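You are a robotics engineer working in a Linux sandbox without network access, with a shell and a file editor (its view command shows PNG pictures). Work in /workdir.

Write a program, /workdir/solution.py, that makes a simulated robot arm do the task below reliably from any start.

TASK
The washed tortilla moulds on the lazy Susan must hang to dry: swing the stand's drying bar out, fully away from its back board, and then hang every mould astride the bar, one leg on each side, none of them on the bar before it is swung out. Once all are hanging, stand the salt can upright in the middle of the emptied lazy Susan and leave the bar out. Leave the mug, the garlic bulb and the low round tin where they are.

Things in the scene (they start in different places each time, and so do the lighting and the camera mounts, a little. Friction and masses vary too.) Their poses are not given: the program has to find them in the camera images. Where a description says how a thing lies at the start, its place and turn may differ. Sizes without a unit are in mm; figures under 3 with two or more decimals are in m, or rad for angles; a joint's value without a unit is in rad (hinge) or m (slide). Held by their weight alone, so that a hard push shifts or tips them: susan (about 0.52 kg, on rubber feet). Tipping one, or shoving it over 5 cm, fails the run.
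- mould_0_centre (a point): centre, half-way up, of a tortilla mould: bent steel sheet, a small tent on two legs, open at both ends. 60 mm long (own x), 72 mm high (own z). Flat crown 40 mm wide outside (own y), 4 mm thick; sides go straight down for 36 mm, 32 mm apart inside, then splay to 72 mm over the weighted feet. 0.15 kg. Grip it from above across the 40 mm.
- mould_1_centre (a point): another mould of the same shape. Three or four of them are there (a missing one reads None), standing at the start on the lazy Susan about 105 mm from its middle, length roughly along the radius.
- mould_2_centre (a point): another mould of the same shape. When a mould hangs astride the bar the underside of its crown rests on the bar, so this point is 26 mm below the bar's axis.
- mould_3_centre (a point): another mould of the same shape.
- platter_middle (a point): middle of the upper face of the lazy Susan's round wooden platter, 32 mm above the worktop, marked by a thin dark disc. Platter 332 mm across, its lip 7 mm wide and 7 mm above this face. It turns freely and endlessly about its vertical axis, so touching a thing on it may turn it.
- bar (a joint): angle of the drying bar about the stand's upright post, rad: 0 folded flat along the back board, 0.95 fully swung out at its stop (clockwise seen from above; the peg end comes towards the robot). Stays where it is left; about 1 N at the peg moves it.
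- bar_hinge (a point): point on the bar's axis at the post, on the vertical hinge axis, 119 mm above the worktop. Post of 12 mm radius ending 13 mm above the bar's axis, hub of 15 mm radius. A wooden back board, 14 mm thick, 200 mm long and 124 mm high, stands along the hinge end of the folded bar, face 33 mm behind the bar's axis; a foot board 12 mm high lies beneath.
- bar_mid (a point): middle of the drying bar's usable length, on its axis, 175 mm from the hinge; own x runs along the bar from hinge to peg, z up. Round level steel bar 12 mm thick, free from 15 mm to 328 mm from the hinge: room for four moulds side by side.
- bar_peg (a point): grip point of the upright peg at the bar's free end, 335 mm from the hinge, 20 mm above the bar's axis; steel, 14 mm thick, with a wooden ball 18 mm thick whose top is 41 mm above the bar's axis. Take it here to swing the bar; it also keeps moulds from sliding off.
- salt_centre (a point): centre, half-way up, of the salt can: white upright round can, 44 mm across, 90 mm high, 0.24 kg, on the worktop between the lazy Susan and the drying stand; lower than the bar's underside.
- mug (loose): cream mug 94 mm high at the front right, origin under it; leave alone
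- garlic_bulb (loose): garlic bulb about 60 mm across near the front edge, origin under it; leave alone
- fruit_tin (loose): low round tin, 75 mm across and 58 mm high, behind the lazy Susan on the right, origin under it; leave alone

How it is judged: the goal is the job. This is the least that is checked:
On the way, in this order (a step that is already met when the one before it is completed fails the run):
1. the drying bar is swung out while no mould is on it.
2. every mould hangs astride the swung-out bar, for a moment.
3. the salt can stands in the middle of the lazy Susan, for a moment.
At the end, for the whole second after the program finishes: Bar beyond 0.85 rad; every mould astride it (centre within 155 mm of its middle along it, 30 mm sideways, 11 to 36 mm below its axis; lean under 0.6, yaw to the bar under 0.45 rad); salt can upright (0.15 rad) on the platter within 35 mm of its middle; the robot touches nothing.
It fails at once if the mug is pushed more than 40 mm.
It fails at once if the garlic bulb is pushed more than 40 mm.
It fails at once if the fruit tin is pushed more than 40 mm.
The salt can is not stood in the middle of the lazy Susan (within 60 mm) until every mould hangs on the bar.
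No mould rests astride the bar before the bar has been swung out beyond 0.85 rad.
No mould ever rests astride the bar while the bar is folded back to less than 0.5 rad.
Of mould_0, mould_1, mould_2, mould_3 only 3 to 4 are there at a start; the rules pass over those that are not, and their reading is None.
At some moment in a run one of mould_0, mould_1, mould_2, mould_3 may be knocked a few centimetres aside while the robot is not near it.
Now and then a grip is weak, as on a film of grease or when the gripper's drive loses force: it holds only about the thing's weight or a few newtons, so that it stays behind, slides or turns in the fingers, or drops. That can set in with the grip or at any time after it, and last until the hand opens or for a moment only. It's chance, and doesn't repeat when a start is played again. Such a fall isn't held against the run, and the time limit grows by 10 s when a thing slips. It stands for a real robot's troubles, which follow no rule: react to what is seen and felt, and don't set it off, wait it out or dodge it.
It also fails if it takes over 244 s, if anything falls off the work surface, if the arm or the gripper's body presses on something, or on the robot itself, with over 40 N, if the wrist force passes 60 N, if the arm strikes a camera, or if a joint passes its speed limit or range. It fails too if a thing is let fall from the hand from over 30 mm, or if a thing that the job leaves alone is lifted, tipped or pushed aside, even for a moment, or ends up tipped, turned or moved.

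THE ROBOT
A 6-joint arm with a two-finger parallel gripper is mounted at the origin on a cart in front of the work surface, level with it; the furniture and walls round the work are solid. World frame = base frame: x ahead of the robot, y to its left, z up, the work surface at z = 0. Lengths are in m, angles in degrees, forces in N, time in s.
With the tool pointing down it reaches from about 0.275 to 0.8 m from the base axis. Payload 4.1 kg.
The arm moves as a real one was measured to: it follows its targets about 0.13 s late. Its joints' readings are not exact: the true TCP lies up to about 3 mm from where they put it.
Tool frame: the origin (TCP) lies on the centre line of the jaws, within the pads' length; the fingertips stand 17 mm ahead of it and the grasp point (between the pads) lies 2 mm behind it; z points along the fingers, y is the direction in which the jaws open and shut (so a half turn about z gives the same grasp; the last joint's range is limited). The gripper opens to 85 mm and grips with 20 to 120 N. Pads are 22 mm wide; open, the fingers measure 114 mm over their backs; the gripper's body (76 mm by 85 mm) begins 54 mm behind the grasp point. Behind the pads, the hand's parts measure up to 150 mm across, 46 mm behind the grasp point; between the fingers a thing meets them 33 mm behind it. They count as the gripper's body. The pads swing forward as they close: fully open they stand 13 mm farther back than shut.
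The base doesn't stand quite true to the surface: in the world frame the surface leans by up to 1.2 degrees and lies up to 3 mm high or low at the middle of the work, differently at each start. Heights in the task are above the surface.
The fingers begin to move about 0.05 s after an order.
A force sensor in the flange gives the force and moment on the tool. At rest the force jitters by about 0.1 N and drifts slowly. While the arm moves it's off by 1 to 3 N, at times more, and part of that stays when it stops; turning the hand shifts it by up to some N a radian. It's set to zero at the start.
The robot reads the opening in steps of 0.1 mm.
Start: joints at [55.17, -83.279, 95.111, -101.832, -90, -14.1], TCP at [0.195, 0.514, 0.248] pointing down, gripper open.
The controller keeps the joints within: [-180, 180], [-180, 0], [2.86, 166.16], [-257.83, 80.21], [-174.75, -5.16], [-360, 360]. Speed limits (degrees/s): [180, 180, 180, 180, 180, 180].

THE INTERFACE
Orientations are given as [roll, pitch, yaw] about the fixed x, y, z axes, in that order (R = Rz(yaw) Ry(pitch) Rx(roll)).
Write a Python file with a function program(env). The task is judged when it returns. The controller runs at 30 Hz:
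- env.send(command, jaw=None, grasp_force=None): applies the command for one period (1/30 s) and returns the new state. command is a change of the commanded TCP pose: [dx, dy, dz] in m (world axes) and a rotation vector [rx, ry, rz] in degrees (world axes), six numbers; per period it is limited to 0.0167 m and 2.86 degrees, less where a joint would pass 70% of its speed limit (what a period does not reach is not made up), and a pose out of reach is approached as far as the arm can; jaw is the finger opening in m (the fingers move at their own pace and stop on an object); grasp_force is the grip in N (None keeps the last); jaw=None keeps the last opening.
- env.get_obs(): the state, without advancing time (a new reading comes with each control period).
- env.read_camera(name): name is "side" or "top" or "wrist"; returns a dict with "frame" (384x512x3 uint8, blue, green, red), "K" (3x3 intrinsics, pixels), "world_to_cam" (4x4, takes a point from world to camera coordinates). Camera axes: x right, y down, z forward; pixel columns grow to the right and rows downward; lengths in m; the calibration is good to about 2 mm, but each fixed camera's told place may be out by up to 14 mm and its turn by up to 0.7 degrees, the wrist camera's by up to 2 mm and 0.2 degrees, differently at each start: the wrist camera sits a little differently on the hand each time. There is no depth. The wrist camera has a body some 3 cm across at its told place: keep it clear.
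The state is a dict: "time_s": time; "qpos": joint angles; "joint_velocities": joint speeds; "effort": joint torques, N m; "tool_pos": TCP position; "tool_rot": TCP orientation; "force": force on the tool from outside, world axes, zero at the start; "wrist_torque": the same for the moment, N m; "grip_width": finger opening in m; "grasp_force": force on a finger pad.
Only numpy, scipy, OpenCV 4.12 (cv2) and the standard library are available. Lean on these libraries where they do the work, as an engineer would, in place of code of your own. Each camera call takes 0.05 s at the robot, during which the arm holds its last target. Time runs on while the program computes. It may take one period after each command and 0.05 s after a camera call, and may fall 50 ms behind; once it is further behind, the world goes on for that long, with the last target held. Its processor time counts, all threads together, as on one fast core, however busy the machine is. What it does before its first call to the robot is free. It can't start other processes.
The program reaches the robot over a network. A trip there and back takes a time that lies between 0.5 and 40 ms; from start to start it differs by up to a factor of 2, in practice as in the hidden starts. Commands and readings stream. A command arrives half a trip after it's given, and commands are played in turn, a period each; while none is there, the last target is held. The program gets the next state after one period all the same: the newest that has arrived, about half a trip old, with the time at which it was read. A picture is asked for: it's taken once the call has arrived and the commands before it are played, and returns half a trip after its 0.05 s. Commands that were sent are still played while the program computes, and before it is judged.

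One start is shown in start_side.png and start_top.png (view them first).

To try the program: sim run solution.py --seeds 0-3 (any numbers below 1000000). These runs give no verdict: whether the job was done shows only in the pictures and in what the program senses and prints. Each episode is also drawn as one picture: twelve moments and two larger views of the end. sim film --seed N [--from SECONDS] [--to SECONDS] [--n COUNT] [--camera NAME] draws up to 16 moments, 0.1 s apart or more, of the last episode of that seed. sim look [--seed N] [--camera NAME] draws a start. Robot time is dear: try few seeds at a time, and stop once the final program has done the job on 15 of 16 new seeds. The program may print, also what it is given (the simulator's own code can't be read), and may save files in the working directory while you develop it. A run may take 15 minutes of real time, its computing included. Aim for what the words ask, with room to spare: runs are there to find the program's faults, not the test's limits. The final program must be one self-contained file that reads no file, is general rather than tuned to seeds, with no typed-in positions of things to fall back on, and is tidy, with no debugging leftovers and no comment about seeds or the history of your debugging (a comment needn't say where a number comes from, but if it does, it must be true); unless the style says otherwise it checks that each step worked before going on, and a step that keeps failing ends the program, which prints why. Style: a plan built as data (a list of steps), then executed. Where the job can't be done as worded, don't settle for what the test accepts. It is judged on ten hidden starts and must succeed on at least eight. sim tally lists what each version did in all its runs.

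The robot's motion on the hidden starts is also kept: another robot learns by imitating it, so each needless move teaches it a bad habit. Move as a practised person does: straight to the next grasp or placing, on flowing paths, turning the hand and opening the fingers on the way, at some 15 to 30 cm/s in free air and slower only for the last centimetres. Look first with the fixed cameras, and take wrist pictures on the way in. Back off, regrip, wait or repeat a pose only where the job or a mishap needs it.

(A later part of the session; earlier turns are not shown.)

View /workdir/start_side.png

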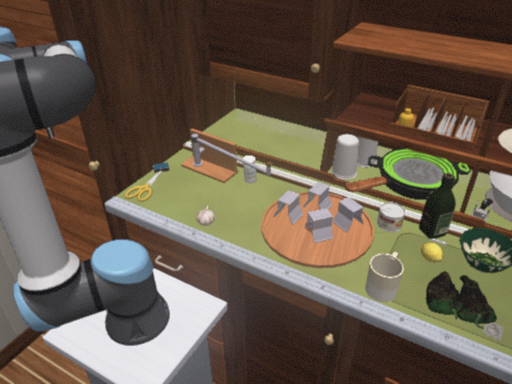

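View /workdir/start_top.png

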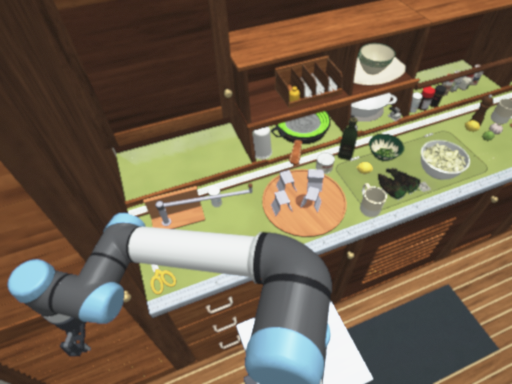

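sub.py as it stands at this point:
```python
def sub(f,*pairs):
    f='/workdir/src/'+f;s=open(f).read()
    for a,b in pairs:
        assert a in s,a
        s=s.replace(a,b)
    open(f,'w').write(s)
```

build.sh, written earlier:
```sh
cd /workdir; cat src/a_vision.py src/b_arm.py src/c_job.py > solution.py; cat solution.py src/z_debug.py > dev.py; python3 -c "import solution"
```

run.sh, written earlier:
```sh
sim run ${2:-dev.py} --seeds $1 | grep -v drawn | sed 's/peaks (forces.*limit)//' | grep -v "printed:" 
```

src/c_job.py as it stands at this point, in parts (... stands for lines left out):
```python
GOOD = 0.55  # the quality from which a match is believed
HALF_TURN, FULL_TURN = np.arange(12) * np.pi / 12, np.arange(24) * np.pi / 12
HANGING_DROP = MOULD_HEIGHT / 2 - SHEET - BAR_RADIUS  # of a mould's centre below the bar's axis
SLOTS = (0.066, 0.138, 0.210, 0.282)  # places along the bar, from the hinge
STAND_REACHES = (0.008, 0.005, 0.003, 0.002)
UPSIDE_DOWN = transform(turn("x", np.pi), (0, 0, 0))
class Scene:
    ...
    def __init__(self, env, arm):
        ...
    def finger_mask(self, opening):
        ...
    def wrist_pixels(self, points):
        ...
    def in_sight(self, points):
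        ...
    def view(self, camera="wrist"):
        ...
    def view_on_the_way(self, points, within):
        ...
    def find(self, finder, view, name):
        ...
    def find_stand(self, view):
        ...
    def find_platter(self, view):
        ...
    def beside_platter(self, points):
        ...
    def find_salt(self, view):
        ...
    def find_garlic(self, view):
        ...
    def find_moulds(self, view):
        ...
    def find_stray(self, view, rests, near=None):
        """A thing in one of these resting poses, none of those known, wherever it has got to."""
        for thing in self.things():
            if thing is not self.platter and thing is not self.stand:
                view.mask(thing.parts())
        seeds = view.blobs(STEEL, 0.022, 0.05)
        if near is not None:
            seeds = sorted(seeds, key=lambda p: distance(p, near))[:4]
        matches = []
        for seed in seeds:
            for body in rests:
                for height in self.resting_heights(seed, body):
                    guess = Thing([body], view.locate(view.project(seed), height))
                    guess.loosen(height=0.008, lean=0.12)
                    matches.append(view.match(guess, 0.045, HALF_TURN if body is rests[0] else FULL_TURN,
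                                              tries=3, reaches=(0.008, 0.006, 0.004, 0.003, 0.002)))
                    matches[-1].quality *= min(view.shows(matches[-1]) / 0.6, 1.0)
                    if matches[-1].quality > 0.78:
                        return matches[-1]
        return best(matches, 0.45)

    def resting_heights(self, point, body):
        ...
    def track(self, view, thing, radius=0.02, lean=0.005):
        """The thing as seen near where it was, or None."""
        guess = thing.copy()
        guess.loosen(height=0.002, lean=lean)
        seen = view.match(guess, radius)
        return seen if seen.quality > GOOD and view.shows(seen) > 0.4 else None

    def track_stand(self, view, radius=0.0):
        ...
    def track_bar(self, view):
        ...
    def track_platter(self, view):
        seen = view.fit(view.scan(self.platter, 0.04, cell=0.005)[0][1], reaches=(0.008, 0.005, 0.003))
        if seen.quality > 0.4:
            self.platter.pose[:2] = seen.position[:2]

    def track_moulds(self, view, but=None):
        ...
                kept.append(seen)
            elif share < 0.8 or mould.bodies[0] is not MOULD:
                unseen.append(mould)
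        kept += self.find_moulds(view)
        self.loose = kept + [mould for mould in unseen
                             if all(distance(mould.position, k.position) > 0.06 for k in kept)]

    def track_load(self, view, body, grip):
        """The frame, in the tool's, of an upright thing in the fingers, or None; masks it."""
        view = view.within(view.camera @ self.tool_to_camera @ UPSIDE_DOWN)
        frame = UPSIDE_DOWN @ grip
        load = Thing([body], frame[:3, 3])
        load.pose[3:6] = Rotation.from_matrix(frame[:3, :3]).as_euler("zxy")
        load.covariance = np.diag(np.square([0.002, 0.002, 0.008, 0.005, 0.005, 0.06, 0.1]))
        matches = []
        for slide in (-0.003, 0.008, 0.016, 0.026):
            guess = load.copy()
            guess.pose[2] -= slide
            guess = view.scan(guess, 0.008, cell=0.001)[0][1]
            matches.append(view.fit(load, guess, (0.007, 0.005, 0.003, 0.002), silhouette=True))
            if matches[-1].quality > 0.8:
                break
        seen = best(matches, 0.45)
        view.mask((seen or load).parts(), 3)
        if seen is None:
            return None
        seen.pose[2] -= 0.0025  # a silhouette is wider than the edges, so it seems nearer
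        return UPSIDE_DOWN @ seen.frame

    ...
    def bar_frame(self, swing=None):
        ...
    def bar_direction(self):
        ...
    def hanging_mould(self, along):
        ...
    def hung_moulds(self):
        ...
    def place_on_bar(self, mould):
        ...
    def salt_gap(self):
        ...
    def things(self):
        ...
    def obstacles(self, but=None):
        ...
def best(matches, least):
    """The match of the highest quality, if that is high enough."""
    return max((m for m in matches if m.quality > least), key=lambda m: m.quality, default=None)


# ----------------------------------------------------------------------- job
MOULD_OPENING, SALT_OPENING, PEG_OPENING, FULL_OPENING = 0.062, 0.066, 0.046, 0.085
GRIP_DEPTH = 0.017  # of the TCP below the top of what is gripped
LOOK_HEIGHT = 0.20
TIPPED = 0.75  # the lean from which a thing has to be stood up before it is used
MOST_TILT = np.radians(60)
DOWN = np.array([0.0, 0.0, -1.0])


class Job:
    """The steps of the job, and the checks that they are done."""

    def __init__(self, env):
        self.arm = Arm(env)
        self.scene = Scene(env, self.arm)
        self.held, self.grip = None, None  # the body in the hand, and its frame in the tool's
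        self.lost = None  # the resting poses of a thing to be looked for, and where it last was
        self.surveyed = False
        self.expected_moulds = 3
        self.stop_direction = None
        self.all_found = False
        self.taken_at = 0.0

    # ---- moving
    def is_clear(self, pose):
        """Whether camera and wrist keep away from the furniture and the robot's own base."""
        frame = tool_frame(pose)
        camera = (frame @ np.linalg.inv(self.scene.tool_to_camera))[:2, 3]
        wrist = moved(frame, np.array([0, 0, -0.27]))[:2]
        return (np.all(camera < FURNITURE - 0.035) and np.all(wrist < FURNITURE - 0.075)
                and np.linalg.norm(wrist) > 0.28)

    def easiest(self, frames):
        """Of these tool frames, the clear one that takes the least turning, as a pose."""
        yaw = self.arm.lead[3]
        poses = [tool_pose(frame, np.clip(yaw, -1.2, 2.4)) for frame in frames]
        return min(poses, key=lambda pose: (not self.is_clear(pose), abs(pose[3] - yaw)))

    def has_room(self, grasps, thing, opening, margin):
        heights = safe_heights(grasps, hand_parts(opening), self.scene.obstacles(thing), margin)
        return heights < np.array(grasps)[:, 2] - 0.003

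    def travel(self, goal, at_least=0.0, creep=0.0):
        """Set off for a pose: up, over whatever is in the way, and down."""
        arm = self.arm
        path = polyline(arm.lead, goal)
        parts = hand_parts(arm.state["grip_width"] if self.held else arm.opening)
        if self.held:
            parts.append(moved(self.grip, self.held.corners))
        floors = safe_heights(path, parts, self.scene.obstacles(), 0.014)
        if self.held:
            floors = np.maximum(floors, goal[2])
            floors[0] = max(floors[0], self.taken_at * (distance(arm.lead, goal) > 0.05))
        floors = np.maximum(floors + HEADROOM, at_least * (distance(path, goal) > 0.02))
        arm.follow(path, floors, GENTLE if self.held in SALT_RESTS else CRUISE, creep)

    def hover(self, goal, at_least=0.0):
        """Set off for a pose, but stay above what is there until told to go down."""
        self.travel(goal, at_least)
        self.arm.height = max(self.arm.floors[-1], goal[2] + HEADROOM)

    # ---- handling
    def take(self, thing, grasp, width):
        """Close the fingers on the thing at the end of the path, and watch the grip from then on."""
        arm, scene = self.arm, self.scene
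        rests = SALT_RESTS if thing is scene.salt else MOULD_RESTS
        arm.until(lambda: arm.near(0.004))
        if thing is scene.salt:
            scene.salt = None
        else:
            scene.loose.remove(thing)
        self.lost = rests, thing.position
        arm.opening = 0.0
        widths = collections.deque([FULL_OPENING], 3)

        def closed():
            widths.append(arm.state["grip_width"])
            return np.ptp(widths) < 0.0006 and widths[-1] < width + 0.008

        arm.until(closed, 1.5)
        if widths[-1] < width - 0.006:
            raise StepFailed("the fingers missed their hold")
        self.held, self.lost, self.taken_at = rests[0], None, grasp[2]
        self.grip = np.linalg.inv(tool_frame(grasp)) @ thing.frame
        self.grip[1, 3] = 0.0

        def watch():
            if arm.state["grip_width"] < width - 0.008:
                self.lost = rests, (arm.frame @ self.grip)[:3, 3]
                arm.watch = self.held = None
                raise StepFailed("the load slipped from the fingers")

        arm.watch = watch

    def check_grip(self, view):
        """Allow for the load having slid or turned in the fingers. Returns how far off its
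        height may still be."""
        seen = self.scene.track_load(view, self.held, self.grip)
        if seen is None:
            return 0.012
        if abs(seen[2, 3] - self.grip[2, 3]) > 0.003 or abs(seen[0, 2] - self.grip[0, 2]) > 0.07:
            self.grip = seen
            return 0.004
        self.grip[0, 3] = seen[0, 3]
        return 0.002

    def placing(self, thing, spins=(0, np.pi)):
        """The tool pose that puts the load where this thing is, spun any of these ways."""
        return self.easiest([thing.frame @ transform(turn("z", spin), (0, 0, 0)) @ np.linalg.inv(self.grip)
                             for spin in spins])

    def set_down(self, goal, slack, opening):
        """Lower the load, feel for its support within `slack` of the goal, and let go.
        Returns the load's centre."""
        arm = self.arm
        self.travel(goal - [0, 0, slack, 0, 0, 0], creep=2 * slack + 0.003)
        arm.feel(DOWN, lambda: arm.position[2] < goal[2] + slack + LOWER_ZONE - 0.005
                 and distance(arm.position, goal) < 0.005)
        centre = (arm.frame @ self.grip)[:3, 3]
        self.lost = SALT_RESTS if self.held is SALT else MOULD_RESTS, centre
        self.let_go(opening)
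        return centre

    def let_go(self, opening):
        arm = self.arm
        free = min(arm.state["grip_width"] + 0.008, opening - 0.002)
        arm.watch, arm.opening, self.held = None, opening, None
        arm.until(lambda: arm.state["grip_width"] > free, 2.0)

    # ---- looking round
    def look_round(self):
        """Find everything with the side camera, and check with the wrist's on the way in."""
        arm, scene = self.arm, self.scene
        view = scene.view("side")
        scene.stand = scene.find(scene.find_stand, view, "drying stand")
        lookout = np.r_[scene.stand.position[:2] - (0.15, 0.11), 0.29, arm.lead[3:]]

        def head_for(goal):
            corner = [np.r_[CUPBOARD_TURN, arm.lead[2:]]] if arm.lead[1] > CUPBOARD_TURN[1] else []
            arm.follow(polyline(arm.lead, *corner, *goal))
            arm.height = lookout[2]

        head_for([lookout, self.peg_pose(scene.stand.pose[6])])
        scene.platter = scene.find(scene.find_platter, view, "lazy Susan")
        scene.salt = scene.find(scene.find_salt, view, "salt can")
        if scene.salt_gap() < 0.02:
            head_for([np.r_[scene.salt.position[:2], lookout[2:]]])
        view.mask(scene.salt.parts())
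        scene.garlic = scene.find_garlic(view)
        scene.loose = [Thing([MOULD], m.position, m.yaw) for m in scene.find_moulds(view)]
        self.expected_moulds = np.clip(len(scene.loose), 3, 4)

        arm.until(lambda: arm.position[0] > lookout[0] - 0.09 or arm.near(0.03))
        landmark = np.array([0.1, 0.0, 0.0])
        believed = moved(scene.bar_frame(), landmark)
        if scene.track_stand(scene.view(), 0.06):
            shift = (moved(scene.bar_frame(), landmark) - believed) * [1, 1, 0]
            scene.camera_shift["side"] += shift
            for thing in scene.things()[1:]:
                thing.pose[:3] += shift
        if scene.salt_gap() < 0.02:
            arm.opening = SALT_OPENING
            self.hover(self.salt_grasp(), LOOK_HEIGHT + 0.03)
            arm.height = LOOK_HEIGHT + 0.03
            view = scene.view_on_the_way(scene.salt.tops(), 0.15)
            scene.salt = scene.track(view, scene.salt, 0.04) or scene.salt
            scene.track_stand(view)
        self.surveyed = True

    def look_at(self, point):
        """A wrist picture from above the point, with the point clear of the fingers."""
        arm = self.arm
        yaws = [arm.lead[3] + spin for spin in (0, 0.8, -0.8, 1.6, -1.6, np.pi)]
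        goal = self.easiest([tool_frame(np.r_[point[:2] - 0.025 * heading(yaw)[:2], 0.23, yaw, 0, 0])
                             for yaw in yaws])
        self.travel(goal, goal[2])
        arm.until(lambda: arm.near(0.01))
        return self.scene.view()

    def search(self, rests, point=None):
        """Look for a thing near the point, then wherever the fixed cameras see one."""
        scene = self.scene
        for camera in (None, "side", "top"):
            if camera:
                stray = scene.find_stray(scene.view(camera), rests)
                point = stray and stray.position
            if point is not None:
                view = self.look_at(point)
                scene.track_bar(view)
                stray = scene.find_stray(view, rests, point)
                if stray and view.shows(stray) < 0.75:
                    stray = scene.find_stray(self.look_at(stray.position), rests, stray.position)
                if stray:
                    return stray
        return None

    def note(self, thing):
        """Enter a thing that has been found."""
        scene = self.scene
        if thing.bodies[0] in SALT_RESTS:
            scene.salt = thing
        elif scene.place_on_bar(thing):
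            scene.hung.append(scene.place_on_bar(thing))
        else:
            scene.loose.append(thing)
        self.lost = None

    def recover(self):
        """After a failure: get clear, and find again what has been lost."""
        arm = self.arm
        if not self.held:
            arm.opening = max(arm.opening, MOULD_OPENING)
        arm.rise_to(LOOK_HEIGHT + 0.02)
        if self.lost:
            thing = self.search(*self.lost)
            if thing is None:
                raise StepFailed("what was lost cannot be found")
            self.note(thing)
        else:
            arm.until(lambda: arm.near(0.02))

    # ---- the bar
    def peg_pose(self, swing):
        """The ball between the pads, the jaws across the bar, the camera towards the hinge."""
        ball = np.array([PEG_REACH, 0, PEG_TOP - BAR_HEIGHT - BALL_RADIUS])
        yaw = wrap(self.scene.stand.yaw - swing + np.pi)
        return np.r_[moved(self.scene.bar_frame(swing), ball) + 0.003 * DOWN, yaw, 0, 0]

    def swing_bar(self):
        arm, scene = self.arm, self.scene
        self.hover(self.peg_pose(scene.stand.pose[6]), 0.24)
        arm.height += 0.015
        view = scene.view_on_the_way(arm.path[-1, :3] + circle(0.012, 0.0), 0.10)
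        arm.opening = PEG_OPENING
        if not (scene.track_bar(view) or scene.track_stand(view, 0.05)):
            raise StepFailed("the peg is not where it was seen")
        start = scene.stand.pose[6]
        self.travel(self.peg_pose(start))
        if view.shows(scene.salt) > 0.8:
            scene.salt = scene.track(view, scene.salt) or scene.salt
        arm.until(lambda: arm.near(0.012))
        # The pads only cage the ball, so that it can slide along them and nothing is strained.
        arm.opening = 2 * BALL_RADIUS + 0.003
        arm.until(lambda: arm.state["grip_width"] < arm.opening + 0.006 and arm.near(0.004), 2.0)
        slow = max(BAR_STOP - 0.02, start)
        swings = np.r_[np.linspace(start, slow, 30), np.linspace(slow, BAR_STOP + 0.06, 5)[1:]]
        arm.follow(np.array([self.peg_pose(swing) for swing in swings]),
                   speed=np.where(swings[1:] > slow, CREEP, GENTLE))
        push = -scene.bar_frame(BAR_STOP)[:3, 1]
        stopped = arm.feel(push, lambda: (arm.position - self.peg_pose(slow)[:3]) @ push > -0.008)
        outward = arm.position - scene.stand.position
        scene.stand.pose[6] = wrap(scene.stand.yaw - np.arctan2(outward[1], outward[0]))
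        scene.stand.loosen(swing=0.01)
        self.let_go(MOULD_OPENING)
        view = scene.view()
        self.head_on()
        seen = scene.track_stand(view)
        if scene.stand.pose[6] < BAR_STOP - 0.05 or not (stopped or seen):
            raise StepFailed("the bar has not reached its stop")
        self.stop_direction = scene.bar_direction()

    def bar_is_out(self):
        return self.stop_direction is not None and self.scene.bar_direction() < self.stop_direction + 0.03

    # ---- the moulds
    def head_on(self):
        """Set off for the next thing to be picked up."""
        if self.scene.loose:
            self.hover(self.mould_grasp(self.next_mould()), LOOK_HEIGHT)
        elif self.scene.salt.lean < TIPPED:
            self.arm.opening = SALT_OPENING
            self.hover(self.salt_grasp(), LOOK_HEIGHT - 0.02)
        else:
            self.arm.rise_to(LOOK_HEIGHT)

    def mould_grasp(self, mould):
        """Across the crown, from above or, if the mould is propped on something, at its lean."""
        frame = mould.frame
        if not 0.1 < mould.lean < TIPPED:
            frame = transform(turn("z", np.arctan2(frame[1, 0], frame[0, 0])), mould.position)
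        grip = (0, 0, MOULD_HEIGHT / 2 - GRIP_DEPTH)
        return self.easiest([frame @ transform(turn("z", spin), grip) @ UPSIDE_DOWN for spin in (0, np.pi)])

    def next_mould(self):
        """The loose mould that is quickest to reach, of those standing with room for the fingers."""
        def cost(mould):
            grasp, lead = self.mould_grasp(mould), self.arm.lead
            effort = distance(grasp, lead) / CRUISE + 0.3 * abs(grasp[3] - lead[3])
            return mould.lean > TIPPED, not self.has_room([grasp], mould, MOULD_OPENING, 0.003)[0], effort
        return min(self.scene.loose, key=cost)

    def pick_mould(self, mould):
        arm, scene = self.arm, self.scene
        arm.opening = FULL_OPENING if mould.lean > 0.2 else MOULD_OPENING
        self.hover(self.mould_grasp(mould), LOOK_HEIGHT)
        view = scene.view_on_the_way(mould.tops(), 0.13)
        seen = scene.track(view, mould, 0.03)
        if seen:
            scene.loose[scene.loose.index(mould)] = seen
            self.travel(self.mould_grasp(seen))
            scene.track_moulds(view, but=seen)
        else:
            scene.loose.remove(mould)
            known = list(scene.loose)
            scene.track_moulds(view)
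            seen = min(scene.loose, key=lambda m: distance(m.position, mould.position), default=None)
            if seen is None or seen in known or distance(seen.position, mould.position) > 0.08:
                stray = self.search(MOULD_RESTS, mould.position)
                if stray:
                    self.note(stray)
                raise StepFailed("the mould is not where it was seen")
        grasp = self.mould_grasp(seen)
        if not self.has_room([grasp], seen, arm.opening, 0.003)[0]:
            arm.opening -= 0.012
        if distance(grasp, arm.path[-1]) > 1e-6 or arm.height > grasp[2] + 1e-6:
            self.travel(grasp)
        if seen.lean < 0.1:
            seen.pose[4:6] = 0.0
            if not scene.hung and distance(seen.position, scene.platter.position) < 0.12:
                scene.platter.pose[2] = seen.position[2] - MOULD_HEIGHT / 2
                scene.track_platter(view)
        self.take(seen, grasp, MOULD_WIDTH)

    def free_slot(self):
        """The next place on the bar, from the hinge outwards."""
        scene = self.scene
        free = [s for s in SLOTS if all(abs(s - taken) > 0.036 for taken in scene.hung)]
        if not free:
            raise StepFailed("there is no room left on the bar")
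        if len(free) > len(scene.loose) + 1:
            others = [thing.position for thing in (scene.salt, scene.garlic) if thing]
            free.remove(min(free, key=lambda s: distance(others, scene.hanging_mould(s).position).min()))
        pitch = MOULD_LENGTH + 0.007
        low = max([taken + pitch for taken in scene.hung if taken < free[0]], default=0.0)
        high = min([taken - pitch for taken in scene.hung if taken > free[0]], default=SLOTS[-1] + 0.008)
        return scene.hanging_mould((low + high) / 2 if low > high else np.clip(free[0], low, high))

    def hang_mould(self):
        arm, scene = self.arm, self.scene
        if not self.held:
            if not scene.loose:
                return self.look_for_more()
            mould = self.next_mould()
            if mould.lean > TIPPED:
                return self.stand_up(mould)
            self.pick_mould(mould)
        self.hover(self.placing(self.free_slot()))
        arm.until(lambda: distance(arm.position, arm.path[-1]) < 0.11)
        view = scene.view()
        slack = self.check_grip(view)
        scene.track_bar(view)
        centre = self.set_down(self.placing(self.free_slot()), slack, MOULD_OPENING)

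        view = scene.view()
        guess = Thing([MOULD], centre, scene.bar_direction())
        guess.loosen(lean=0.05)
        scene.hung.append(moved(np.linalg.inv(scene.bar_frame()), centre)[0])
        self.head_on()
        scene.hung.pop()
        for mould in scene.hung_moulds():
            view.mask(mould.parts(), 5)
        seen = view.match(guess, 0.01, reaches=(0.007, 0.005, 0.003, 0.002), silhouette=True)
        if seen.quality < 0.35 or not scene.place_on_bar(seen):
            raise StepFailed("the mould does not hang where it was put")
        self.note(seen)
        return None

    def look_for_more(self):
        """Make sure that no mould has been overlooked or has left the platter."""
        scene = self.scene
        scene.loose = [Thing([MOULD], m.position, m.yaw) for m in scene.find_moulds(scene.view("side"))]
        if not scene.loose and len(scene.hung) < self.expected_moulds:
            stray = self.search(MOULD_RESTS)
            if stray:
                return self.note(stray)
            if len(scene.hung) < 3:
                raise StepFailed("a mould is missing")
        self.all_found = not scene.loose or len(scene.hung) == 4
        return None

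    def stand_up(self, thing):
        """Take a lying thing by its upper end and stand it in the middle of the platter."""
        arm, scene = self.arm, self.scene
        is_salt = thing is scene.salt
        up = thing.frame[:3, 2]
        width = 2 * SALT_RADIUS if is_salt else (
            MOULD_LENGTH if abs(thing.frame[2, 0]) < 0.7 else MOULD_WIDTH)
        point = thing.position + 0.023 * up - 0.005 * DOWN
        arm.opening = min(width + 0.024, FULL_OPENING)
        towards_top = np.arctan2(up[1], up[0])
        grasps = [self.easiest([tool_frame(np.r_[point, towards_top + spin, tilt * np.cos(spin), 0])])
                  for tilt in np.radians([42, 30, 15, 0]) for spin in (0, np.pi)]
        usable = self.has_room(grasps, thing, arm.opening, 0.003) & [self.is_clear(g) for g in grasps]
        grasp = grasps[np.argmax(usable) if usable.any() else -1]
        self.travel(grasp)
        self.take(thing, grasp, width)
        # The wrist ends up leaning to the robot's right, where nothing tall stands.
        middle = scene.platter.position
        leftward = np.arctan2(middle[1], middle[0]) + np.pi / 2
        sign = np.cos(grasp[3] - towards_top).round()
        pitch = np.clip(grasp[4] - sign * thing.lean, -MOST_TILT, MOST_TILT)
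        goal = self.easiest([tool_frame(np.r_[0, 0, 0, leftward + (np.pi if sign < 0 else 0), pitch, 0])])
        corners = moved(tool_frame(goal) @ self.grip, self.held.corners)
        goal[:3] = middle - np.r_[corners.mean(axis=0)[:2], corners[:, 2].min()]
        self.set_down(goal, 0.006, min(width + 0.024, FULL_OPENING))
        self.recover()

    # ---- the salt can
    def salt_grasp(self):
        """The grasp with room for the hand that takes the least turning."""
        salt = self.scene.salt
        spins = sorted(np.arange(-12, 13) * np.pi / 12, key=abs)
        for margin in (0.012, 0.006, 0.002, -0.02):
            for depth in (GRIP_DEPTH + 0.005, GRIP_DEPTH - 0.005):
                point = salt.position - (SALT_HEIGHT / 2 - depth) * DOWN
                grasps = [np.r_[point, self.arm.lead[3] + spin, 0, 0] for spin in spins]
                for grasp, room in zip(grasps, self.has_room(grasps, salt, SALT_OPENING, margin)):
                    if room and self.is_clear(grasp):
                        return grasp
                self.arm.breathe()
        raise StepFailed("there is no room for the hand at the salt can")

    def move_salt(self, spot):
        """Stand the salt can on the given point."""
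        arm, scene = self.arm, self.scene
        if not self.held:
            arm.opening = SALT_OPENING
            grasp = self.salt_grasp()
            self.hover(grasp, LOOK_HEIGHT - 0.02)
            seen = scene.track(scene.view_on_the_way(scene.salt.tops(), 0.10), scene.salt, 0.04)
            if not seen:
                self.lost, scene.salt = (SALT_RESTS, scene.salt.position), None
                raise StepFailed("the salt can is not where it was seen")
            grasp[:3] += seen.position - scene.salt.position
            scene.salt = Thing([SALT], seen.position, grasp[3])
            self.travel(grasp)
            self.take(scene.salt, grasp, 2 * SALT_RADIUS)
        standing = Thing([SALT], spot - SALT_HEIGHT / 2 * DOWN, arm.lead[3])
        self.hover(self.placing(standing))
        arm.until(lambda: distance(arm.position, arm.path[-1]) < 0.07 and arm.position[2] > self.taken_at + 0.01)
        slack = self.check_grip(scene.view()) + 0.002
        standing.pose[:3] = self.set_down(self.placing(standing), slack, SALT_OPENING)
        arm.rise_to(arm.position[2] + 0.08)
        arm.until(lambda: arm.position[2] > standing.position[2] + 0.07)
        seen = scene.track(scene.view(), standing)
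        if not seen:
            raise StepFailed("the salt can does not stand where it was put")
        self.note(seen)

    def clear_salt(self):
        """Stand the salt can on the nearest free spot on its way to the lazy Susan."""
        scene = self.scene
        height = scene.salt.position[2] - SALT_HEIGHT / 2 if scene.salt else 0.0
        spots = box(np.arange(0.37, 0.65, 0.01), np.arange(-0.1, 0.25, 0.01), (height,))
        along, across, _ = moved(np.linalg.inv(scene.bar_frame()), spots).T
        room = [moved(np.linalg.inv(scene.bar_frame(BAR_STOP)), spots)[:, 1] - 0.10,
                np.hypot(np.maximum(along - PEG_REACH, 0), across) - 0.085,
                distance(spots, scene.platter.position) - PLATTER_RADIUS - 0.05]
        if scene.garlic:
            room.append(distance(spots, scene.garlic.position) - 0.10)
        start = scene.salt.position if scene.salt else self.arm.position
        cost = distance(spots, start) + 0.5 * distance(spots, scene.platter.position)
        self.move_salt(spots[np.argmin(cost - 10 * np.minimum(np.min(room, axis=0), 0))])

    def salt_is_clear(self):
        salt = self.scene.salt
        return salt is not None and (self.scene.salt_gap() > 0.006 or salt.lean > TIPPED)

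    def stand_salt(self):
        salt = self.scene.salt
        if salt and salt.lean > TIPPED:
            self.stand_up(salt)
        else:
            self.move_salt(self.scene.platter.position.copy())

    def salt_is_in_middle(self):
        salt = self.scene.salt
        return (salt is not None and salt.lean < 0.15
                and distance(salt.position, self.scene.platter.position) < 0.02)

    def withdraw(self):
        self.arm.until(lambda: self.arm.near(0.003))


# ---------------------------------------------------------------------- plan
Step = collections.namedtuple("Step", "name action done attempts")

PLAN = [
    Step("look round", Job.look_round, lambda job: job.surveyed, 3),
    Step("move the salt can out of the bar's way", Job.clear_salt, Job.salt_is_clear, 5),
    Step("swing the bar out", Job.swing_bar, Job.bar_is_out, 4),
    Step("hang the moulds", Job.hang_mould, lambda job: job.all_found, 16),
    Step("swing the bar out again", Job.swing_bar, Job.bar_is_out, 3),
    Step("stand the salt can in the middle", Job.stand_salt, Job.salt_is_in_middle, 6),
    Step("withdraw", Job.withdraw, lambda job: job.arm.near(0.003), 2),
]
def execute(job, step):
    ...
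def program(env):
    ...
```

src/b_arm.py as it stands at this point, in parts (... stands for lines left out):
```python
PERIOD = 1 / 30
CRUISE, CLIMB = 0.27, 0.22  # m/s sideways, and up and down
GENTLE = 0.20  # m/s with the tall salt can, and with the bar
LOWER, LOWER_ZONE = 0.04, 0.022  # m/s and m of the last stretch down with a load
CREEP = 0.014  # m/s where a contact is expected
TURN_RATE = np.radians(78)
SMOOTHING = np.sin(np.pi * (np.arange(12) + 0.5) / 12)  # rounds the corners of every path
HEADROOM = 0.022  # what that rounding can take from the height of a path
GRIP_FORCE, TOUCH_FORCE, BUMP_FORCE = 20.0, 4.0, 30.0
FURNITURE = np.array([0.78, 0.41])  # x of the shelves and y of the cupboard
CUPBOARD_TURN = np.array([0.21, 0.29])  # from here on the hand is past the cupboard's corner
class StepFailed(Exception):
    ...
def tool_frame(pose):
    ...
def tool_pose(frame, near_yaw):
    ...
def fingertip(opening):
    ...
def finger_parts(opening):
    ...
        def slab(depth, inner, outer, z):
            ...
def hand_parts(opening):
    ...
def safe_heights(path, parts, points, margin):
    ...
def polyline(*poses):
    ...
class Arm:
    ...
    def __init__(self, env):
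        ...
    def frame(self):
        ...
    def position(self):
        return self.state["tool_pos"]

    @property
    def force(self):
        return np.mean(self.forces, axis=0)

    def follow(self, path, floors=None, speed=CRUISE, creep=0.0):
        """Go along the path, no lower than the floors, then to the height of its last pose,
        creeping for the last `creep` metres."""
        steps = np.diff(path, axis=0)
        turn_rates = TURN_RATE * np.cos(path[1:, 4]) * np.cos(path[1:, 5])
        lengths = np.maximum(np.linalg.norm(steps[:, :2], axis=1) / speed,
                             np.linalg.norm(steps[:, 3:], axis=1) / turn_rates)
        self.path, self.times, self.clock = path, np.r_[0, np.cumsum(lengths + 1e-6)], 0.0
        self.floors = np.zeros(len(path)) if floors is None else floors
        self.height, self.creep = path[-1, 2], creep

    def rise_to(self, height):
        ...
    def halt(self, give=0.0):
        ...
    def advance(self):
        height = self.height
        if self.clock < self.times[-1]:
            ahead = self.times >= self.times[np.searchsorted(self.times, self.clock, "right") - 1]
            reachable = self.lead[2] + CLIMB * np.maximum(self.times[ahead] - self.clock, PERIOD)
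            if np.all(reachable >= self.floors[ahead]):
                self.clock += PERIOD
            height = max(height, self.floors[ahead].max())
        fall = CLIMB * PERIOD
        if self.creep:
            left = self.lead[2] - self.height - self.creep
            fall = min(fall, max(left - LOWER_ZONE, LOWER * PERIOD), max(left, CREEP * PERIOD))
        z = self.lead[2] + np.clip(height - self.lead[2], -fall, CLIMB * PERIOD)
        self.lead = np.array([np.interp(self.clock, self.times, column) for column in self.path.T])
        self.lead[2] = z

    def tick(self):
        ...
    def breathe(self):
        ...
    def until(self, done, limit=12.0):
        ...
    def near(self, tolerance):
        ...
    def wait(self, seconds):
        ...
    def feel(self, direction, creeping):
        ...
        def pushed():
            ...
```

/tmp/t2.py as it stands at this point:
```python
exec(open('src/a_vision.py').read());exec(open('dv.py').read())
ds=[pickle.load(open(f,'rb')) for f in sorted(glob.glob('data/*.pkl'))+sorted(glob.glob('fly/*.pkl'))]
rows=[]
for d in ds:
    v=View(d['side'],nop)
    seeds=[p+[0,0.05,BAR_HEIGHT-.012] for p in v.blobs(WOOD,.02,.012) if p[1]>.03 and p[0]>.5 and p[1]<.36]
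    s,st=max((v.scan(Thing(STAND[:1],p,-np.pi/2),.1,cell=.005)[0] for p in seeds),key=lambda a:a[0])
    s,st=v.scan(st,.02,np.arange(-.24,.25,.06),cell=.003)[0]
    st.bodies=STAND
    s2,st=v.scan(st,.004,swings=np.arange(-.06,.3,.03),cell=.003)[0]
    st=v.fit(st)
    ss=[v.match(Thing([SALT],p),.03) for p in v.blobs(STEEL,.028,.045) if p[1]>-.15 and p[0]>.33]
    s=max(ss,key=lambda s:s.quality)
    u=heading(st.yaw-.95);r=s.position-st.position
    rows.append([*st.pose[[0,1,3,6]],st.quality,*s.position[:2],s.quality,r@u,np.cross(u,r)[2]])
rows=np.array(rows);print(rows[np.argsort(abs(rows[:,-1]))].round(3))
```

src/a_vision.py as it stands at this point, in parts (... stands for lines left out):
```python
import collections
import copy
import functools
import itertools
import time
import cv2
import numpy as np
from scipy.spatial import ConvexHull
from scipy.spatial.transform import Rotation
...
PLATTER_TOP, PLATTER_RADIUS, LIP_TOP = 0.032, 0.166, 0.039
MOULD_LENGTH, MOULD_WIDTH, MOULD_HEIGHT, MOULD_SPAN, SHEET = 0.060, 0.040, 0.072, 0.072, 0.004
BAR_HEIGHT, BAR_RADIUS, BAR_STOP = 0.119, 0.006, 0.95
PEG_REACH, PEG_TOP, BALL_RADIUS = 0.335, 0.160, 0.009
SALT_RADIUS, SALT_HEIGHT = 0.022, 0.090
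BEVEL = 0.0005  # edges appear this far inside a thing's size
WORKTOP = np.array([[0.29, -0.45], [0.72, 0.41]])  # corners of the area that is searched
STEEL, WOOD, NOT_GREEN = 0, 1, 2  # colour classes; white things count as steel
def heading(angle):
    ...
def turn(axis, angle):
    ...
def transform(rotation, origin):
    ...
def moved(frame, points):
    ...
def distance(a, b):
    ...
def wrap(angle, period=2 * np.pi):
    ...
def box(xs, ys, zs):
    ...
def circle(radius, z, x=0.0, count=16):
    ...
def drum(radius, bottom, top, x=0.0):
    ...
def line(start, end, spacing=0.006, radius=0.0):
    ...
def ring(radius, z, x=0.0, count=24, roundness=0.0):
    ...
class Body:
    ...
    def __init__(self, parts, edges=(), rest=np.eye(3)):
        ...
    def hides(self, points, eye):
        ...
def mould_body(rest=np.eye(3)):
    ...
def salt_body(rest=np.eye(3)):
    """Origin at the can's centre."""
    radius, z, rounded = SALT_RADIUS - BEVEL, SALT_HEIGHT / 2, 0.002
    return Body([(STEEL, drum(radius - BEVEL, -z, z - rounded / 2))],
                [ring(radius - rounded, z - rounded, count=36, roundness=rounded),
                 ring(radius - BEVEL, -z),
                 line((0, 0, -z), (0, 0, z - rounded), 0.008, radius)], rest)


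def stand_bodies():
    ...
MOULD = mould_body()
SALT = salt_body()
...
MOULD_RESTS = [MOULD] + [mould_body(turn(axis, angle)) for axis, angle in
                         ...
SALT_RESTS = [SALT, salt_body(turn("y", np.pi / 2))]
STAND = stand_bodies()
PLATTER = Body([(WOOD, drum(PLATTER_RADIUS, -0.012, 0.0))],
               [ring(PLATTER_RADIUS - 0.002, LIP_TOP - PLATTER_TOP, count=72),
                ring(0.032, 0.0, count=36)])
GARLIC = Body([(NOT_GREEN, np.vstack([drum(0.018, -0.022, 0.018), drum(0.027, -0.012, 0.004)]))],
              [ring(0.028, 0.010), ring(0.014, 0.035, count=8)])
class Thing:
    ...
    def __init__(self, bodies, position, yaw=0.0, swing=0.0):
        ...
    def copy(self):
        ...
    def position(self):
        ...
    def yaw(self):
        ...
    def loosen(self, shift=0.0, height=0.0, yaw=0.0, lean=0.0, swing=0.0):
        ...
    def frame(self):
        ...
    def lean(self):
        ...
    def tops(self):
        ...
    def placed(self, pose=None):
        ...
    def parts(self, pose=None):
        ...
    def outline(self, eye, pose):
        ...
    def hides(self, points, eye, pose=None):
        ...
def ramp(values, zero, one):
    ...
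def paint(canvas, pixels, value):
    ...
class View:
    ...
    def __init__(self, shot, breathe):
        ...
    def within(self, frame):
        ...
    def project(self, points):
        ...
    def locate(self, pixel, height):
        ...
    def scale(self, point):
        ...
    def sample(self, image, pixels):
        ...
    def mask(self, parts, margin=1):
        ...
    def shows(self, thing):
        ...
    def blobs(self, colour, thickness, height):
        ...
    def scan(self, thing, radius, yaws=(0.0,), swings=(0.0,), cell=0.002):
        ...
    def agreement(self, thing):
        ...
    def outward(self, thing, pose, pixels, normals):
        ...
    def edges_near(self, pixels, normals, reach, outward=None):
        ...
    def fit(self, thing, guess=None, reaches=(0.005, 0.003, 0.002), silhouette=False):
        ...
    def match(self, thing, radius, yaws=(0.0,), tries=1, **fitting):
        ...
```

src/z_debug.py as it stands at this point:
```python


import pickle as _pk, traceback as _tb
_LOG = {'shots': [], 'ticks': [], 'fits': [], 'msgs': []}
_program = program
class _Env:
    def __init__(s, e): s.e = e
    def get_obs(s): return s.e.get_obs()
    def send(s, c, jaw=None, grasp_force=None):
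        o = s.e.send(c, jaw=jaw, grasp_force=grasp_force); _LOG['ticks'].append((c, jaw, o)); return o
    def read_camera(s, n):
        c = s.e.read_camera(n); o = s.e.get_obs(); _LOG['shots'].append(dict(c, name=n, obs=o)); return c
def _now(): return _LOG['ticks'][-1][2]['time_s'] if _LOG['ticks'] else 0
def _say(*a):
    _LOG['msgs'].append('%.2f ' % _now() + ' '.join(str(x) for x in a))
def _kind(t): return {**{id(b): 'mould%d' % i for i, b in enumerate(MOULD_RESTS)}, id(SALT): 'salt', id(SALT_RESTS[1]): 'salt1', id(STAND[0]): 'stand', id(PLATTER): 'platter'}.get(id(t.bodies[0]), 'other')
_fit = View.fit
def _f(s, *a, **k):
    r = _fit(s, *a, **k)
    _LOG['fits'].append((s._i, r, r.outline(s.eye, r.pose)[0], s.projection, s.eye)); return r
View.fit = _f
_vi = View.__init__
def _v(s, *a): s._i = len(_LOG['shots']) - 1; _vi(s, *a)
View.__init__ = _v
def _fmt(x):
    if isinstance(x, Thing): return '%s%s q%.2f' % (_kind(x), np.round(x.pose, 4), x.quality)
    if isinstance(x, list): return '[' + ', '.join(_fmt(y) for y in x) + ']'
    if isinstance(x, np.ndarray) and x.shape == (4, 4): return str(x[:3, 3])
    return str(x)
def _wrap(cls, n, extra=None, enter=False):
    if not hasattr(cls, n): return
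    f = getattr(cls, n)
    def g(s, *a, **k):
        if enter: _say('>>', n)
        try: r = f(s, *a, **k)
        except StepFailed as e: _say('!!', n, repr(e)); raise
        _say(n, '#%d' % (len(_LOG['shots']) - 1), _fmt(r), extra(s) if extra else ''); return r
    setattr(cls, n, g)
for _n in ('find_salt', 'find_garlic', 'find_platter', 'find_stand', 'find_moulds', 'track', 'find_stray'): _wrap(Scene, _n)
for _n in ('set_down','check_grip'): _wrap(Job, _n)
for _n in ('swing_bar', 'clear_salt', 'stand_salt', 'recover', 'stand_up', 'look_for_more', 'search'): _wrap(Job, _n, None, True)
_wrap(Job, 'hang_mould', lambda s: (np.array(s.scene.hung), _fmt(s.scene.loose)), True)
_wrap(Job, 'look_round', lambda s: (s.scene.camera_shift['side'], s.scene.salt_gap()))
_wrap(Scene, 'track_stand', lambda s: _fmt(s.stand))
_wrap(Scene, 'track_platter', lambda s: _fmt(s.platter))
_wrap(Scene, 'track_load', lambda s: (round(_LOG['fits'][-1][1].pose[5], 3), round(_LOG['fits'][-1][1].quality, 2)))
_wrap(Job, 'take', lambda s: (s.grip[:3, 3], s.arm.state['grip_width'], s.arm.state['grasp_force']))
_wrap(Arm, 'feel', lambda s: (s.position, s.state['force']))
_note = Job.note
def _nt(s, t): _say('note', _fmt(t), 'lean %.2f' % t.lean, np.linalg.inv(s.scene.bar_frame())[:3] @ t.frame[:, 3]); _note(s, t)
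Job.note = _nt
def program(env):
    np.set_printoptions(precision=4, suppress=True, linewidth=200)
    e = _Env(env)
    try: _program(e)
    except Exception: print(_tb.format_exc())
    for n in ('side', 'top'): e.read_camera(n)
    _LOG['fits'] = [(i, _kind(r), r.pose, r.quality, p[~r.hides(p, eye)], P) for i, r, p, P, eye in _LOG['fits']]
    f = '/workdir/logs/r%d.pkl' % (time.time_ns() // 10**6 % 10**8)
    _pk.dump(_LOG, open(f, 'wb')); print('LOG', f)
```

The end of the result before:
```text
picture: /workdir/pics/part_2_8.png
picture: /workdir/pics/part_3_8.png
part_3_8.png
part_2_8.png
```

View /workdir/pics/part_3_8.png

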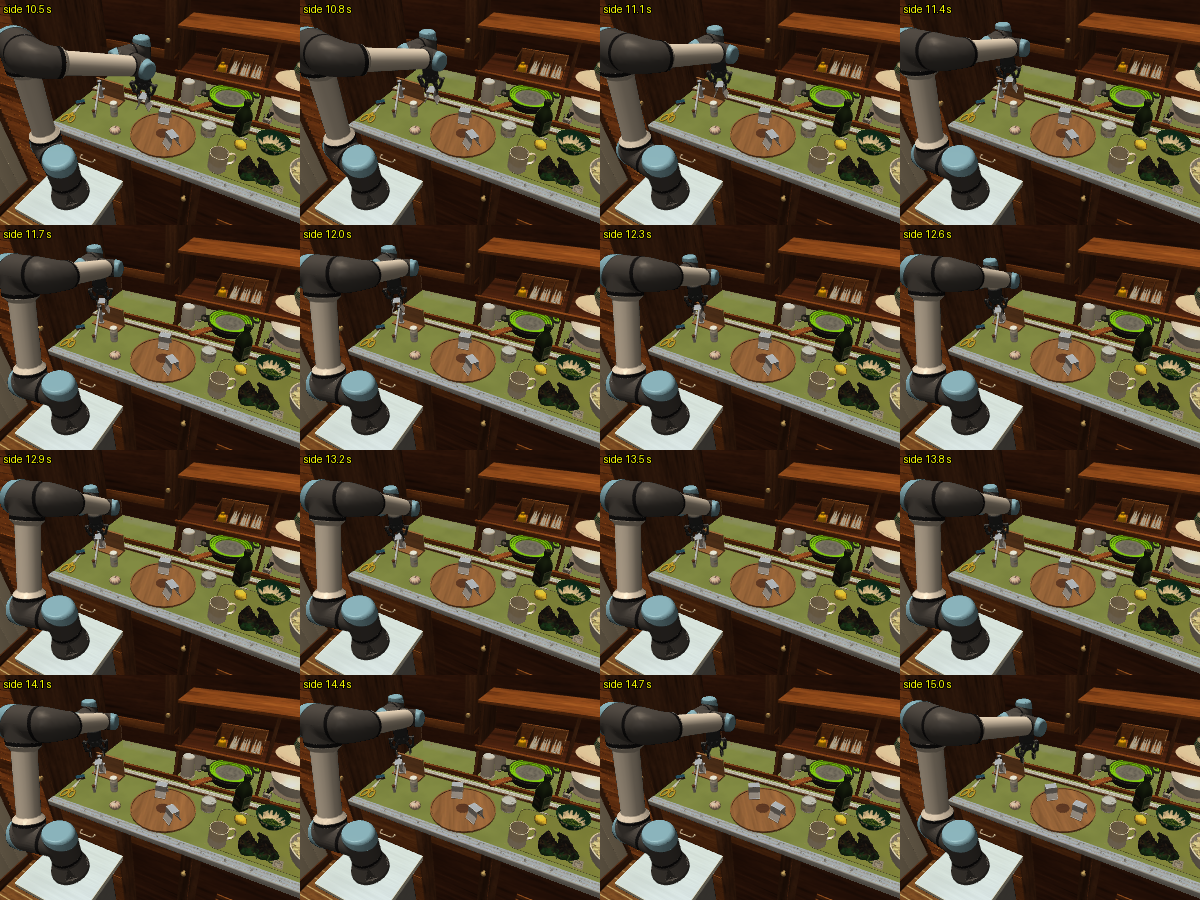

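```bash
cd /workdir; python3 - <<'E'
from sub import sub
s=open('src/c_job.py').read()
i=s.index("    def pick_mould(self, mould):");j=s.index("    def free_slot(self):")
s=s[:i]+'''    def approach(self, mould):
        """Come over the mould, and follow it until it stays put from one picture to the next,
        for the platter may be turning. Returns it, or another that has come in its place,
        with the last picture."""
        arm, scene = self.arm, self.scene
        self.hover(self.mould_grasp(mould), LOOK_HEIGHT)
        view = scene.view_on_the_way(mould.tops(), 0.15)
        for looks in range(40):
            taken = arm.state["time_s"]
            seen = scene.sight_mould(view, mould)
            if seen is None:
                self.fruitless_looks += 1
                raise StepFailed("the mould is not where it was seen")
            shift = distance(seen.position, mould.position)
            if looks and shift < 0.0035:
                return seen, view
            if shift > (0.006 if looks else 0.03):
                self.disturbed = True
                scene.forget_platter(but=seen)
            mould = seen
            self.hover(self.mould_grasp(mould), LOOK_HEIGHT)
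            if self.disturbed:
                arm.height = LOOK_HEIGHT - 0.02
            elif not looks:
                scene.track_moulds(view, but=mould)
            arm.until(lambda: arm.state["time_s"] > taken + 0.3)
            view = scene.view_on_the_way(mould.tops(), 0.06)
        raise StepFailed("the platter keeps turning")

    def pick_mould(self, mould, view):
        arm, scene = self.arm, self.scene
        grasp = self.mould_grasp(mould)
        if mould.lean > 0.2:
            arm.opening = FULL_OPENING
        elif not self.has_room([grasp], mould, MOULD_OPENING, 0.003)[0]:
            arm.opening, self.disturbed = MOULD_WIDTH + 0.01, True
        self.travel(grasp, careful=self.disturbed)
        if mould.lean < 0.1:
            mould.pose[4:6] = 0.0
        if not scene.hung and not self.disturbed:
            scene.platter.pose[2] = mould.position[2] - MOULD_HEIGHT / 2
        if not scene.platter.quality:
            scene.track_platter(view)
        self.take(mould, grasp, MOULD_WIDTH)
        if self.disturbed:
            self.lift_height += MOULD_HEIGHT  # its neighbours may be anywhere
        self.disturbed, self.fruitless_looks = False, 0

'''+s[j:]
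i=s.index("    def look_for_more(self):");j=s.index("    def stand_up(self")
s=s[:i]+'''    def look_for_more(self):
        """Make sure that no mould has been overlooked or has left the platter."""
        scene = self.scene
        if len(scene.hung) < 4 and self.fruitless_looks < 3:
            scene.loose = [Thing([MOULD], m.position, m.yaw) for m in scene.find_moulds(scene.view("side"))]
        if not scene.loose and len(scene.hung) < self.expected_moulds:
            stray = self.search(MOULD_RESTS)
            if stray:
                self.note(stray)
                return
            if len(scene.hung) < 3:
                raise StepFailed("a mould is missing")
        self.all_found = not scene.loose

'''+s[j:]
i=s.index("    def hang_mould(self):");j=s.index("        self.hover(self.placing(self.free_slot()))")
s=s[:i]+'''    def see_to_moulds(self):
        """Do the next thing that brings a mould on to the bar."""
        if not self.held and not self.scene.loose:
            self.look_for_more()
            return
        if not self.held:
            self.arm.opening = MOULD_OPENING
            mould, view = self.approach(self.next_mould())
            if mould.lean > TIPPED:
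                self.stand_up(mould)
                return
            self.pick_mould(mould, view)
        self.hang_mould()

    def hang_mould(self):
        arm, scene = self.arm, self.scene
'''+s[j:]
open('src/c_job.py','w').write(s)
sub('c_job.py',
("        self.note(seen)\n        return None\n","        self.note(seen)\n"),
('Job.hang_mould, lambda job: job.all_found, 16','Job.see_to_moulds, lambda job: job.all_found, 20'),
("self.taken_at = 0.0\n","self.lift_height = 0.0  # the TCP rises from here before it carries anything sideways\n        self.disturbed = False  # whether the moulds have moved since they were looked over\n        self.fruitless_looks = 0\n"),
("self.taken_at","self.lift_height"),
("def travel(self, goal, at_least=0.0, creep=0.0):","def travel(self, goal, at_least=0.0, creep=0.0, careful=False):"),
("""        arm.follow(path, floors, GENTLE if self.held in SALT_RESTS else CRUISE, creep)
""","""        arm.follow(path, floors, GENTLE if self.held in SALT_RESTS else CRUISE)
        if creep or careful:
            arm.slow_down(creep, creep + (0.05 if careful else LOWER_ZONE))
"""),
("self.travel(goal - [0, 0, slack, 0, 0, 0], creep=2 * slack + 0.003)","self.travel(goal - [0, 0, slack + 0.006, 0, 0, 0], creep=2 * slack + 0.009)"),
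("""        self.travel(grasp)
        self.take(thing, grasp, width)
""","""        self.travel(grasp, careful=True)
        self.take(thing, grasp, width)
"""),
("""        elif self.scene.salt.lean < TIPPED:
""","""        elif len(self.scene.hung) >= self.expected_moulds and self.scene.salt.lean < TIPPED:
"""),
("if len(free) > len(scene.loose) + 1:","if len(free) > max(len(scene.loose) + 1, self.expected_moulds - len(scene.hung)):"),
("""        else:
            scene.loose.append(thing)
        self.lost = None
""","""        else:
            scene.loose.append(thing)
            self.disturbed = True
        self.lost = None
"""),
("""        return seen if seen.quality > GOOD and view.shows(seen) > 0.4 else None
""","""        least = 0.35 if thing.bodies[0] is SALT else GOOD  # the can's outline is less crisp
        return seen if seen.quality > least and view.shows(seen) > 0.4 else None
"""),
("""        if seen.quality > 0.4:
            self.platter.pose[:2] = seen.position[:2]
""","""        if seen.quality > 0.4:
            self.platter.pose[:2], self.platter.quality = seen.position[:2], seen.quality
"""),
("""    def track_load(""",'''    def forget_platter(self, but=None):
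        """Forget the moulds on the platter, which is no longer as it was seen."""
        self.loose = [mould for mould in self.loose
                      if mould is but or distance(mould.position, self.platter.position) > PLATTER_RADIUS]

    def sight_mould(self, view, mould):
        """The loose mould as it is now, or else whichever is nearest its place, or None."""
        self.loose.remove(mould)
        seen = self.track(view, mould, 0.03)
        if seen:
            self.loose.append(seen)
            return seen
        found = self.find_moulds(view)
        if not any(distance(m.position, mould.position) < 0.03 for m in found):
            self.forget_platter()
        if not found:
            found = list(filter(None, [self.find_stray(view, MOULD_RESTS, mould.position)]))
        found = [m for m in found if not self.place_on_bar(m)]
        self.loose = found + [m for m in self.loose
                              if all(distance(m.position, other.position) > 0.06 for other in found)]
        return min(found, key=lambda m: distance(m.position, mould.position), default=None)

    def track_load('''),
("""        seeds = view.blobs(STEEL, 0.022, 0.05)
        if near is not None:
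            seeds = sorted(seeds, key=lambda p: distance(p, near))[:4]
""","""        seeds = view.blobs(STEEL, 0.022, 0.05)
        seeds.sort(key=lambda p: distance(p, self.platter.position if near is None else near))
        if near is not None:
            seeds = [p for p in seeds[:4] if distance(p, near) < 0.2]
"""),
("        return best(matches, 0.45)\n\n    def resting","        return best(matches, 0.5)\n\n    def resting"),
)
sub('b_arm.py',
('''    def follow(self, path, floors=None, speed=CRUISE, creep=0.0):
        """Go along the path, no lower than the floors, then to the height of its last pose,
        creeping for the last `creep` metres."""''','''    def follow(self, path, floors=None, speed=CRUISE):
        """Go along the path, no lower than the floors, then to the height of its last pose."""'''),
("        self.height, self.creep = path[-1, 2], creep\n",'''        self.height = path[-1, 2]
        self.slow_down(0.0, 0.0)

    def slow_down(self, creeping, lowering):
        """Set the heights above the path's end below which the hand comes down slowly."""
        self.creeping, self.lowering = creeping, lowering
'''),
("""        fall = CLIMB * PERIOD
        if self.creep:
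            left = self.lead[2] - self.height - self.creep
            fall = min(fall, max(left - LOWER_ZONE, LOWER * PERIOD), max(left, CREEP * PERIOD))
""","""        left = self.lead[2] - self.height
        fall = min(CLIMB * PERIOD, max(left - self.lowering, LOWER * PERIOD),
                   max(left - self.creeping, CREEP * PERIOD))
"""))
sub('a_vision.py',("                 ring(radius - BEVEL, -z),","                 ring(radius - BEVEL, -z, count=16),"))
sub('z_debug.py',("_LOG['ticks'].append((c, jaw, o)); return o","_LOG['ticks'].append((c, jaw, o))\n        if np.linalg.norm(o['force']) > 40 and not _LOG.get('hit'): _LOG['hit'] = 1; _dump()\n        return o"),
("""    _LOG['fits'] = [(i, _kind(r), r.pose, r.quality, p[~r.hides(p, eye)], P) for i, r, p, P, eye in _LOG['fits']]
""","""    _dump()
def _dump():
    L = dict(_LOG, fits=[(i, _kind(r), r.pose, r.quality, p[~r.hides(p, eye)], P) for i, r, p, P, eye in _LOG['fits']])
"""),("_pk.dump(_LOG,","_pk.dump(L,"),("'find_stray'):","'find_stray', 'sight_mould'):"))
E
sh build.sh; time sh run.sh 8,11,12,13,14,15,16,17
```

```text
seed 8: ran (39.89 s, 0.21 s of it while the program computed)
  : {'wrist_N': 15.33, 'joint_speed': 0.45}
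    Done: 3 moulds hang on the bar and the salt can stands in the middle.
    LOG /workdir/logs/r21063750.pkl
seed 11: ran (38.05 s, 0.12 s of it while the program computed)
  : {'wrist_N': 14.98, 'joint_speed': 0.52}
    Done: 3 moulds hang on the bar and the salt can stands in the middle.
    LOG /workdir/logs/r21058505.pkl
seed 12: ran (44.76 s, 0.41 s of it while the program computed)
  : {'wrist_N': 16.85, 'joint_speed': 0.58}
    Done: 4 moulds hang on the bar and the salt can stands in the middle.
    LOG /workdir/logs/r21070255.pkl
seed 13: ran (44.22 s, 0.2 s of it while the program computed)
  : {'wrist_N': 16.07, 'joint_speed': 0.55}
    Done: 4 moulds hang on the bar and the salt can stands in the middle.
    LOG /workdir/logs/r21074053.pkl
seed 14: ran (44.83 s, 0.14 s of it while the program computed)
  : {'wrist_N': 16.6, 'joint_speed': 0.53}
    Done: 4 moulds hang on the bar and the salt can stands in the middle.
    LOG /workdir/logs/r21148498.pkl
seed 15: ran (38.03 s, 0.1 s of it while the program computed)
  : {'wrist_N': 14.95, 'joint_speed': 0.42}
    Done: 3 moulds hang on the bar and the salt can stands in the middle.
    LOG /workdir/logs/r21174430.pkl
seed 16: ran (48.85 s, 0.1 s of it while the program computed)
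  : {'wrist_N': 16.38, 'joint_speed': 0.52}
    34.7 s, hang the moulds: the mould does not hang where it was put
    Done: 4 moulds hang on the bar and the salt can stands in the middle.
    LOG /workdir/logs/r21177735.pkl
seed 17: ran (40.7 s, 0.16 s of it while the program computed)
  : {'wrist_N': 15.19, 'joint_speed': 0.31}
    10.7 s, hang the moulds: the load slipped from the fingers
    Done: 3 moulds hang on the bar and the salt can stands in the middle.
    LOG /workdir/logs/r21181692.pkl
8 run

real	3m49.252s
user	0m0.052s
sys	0m0.019s
```

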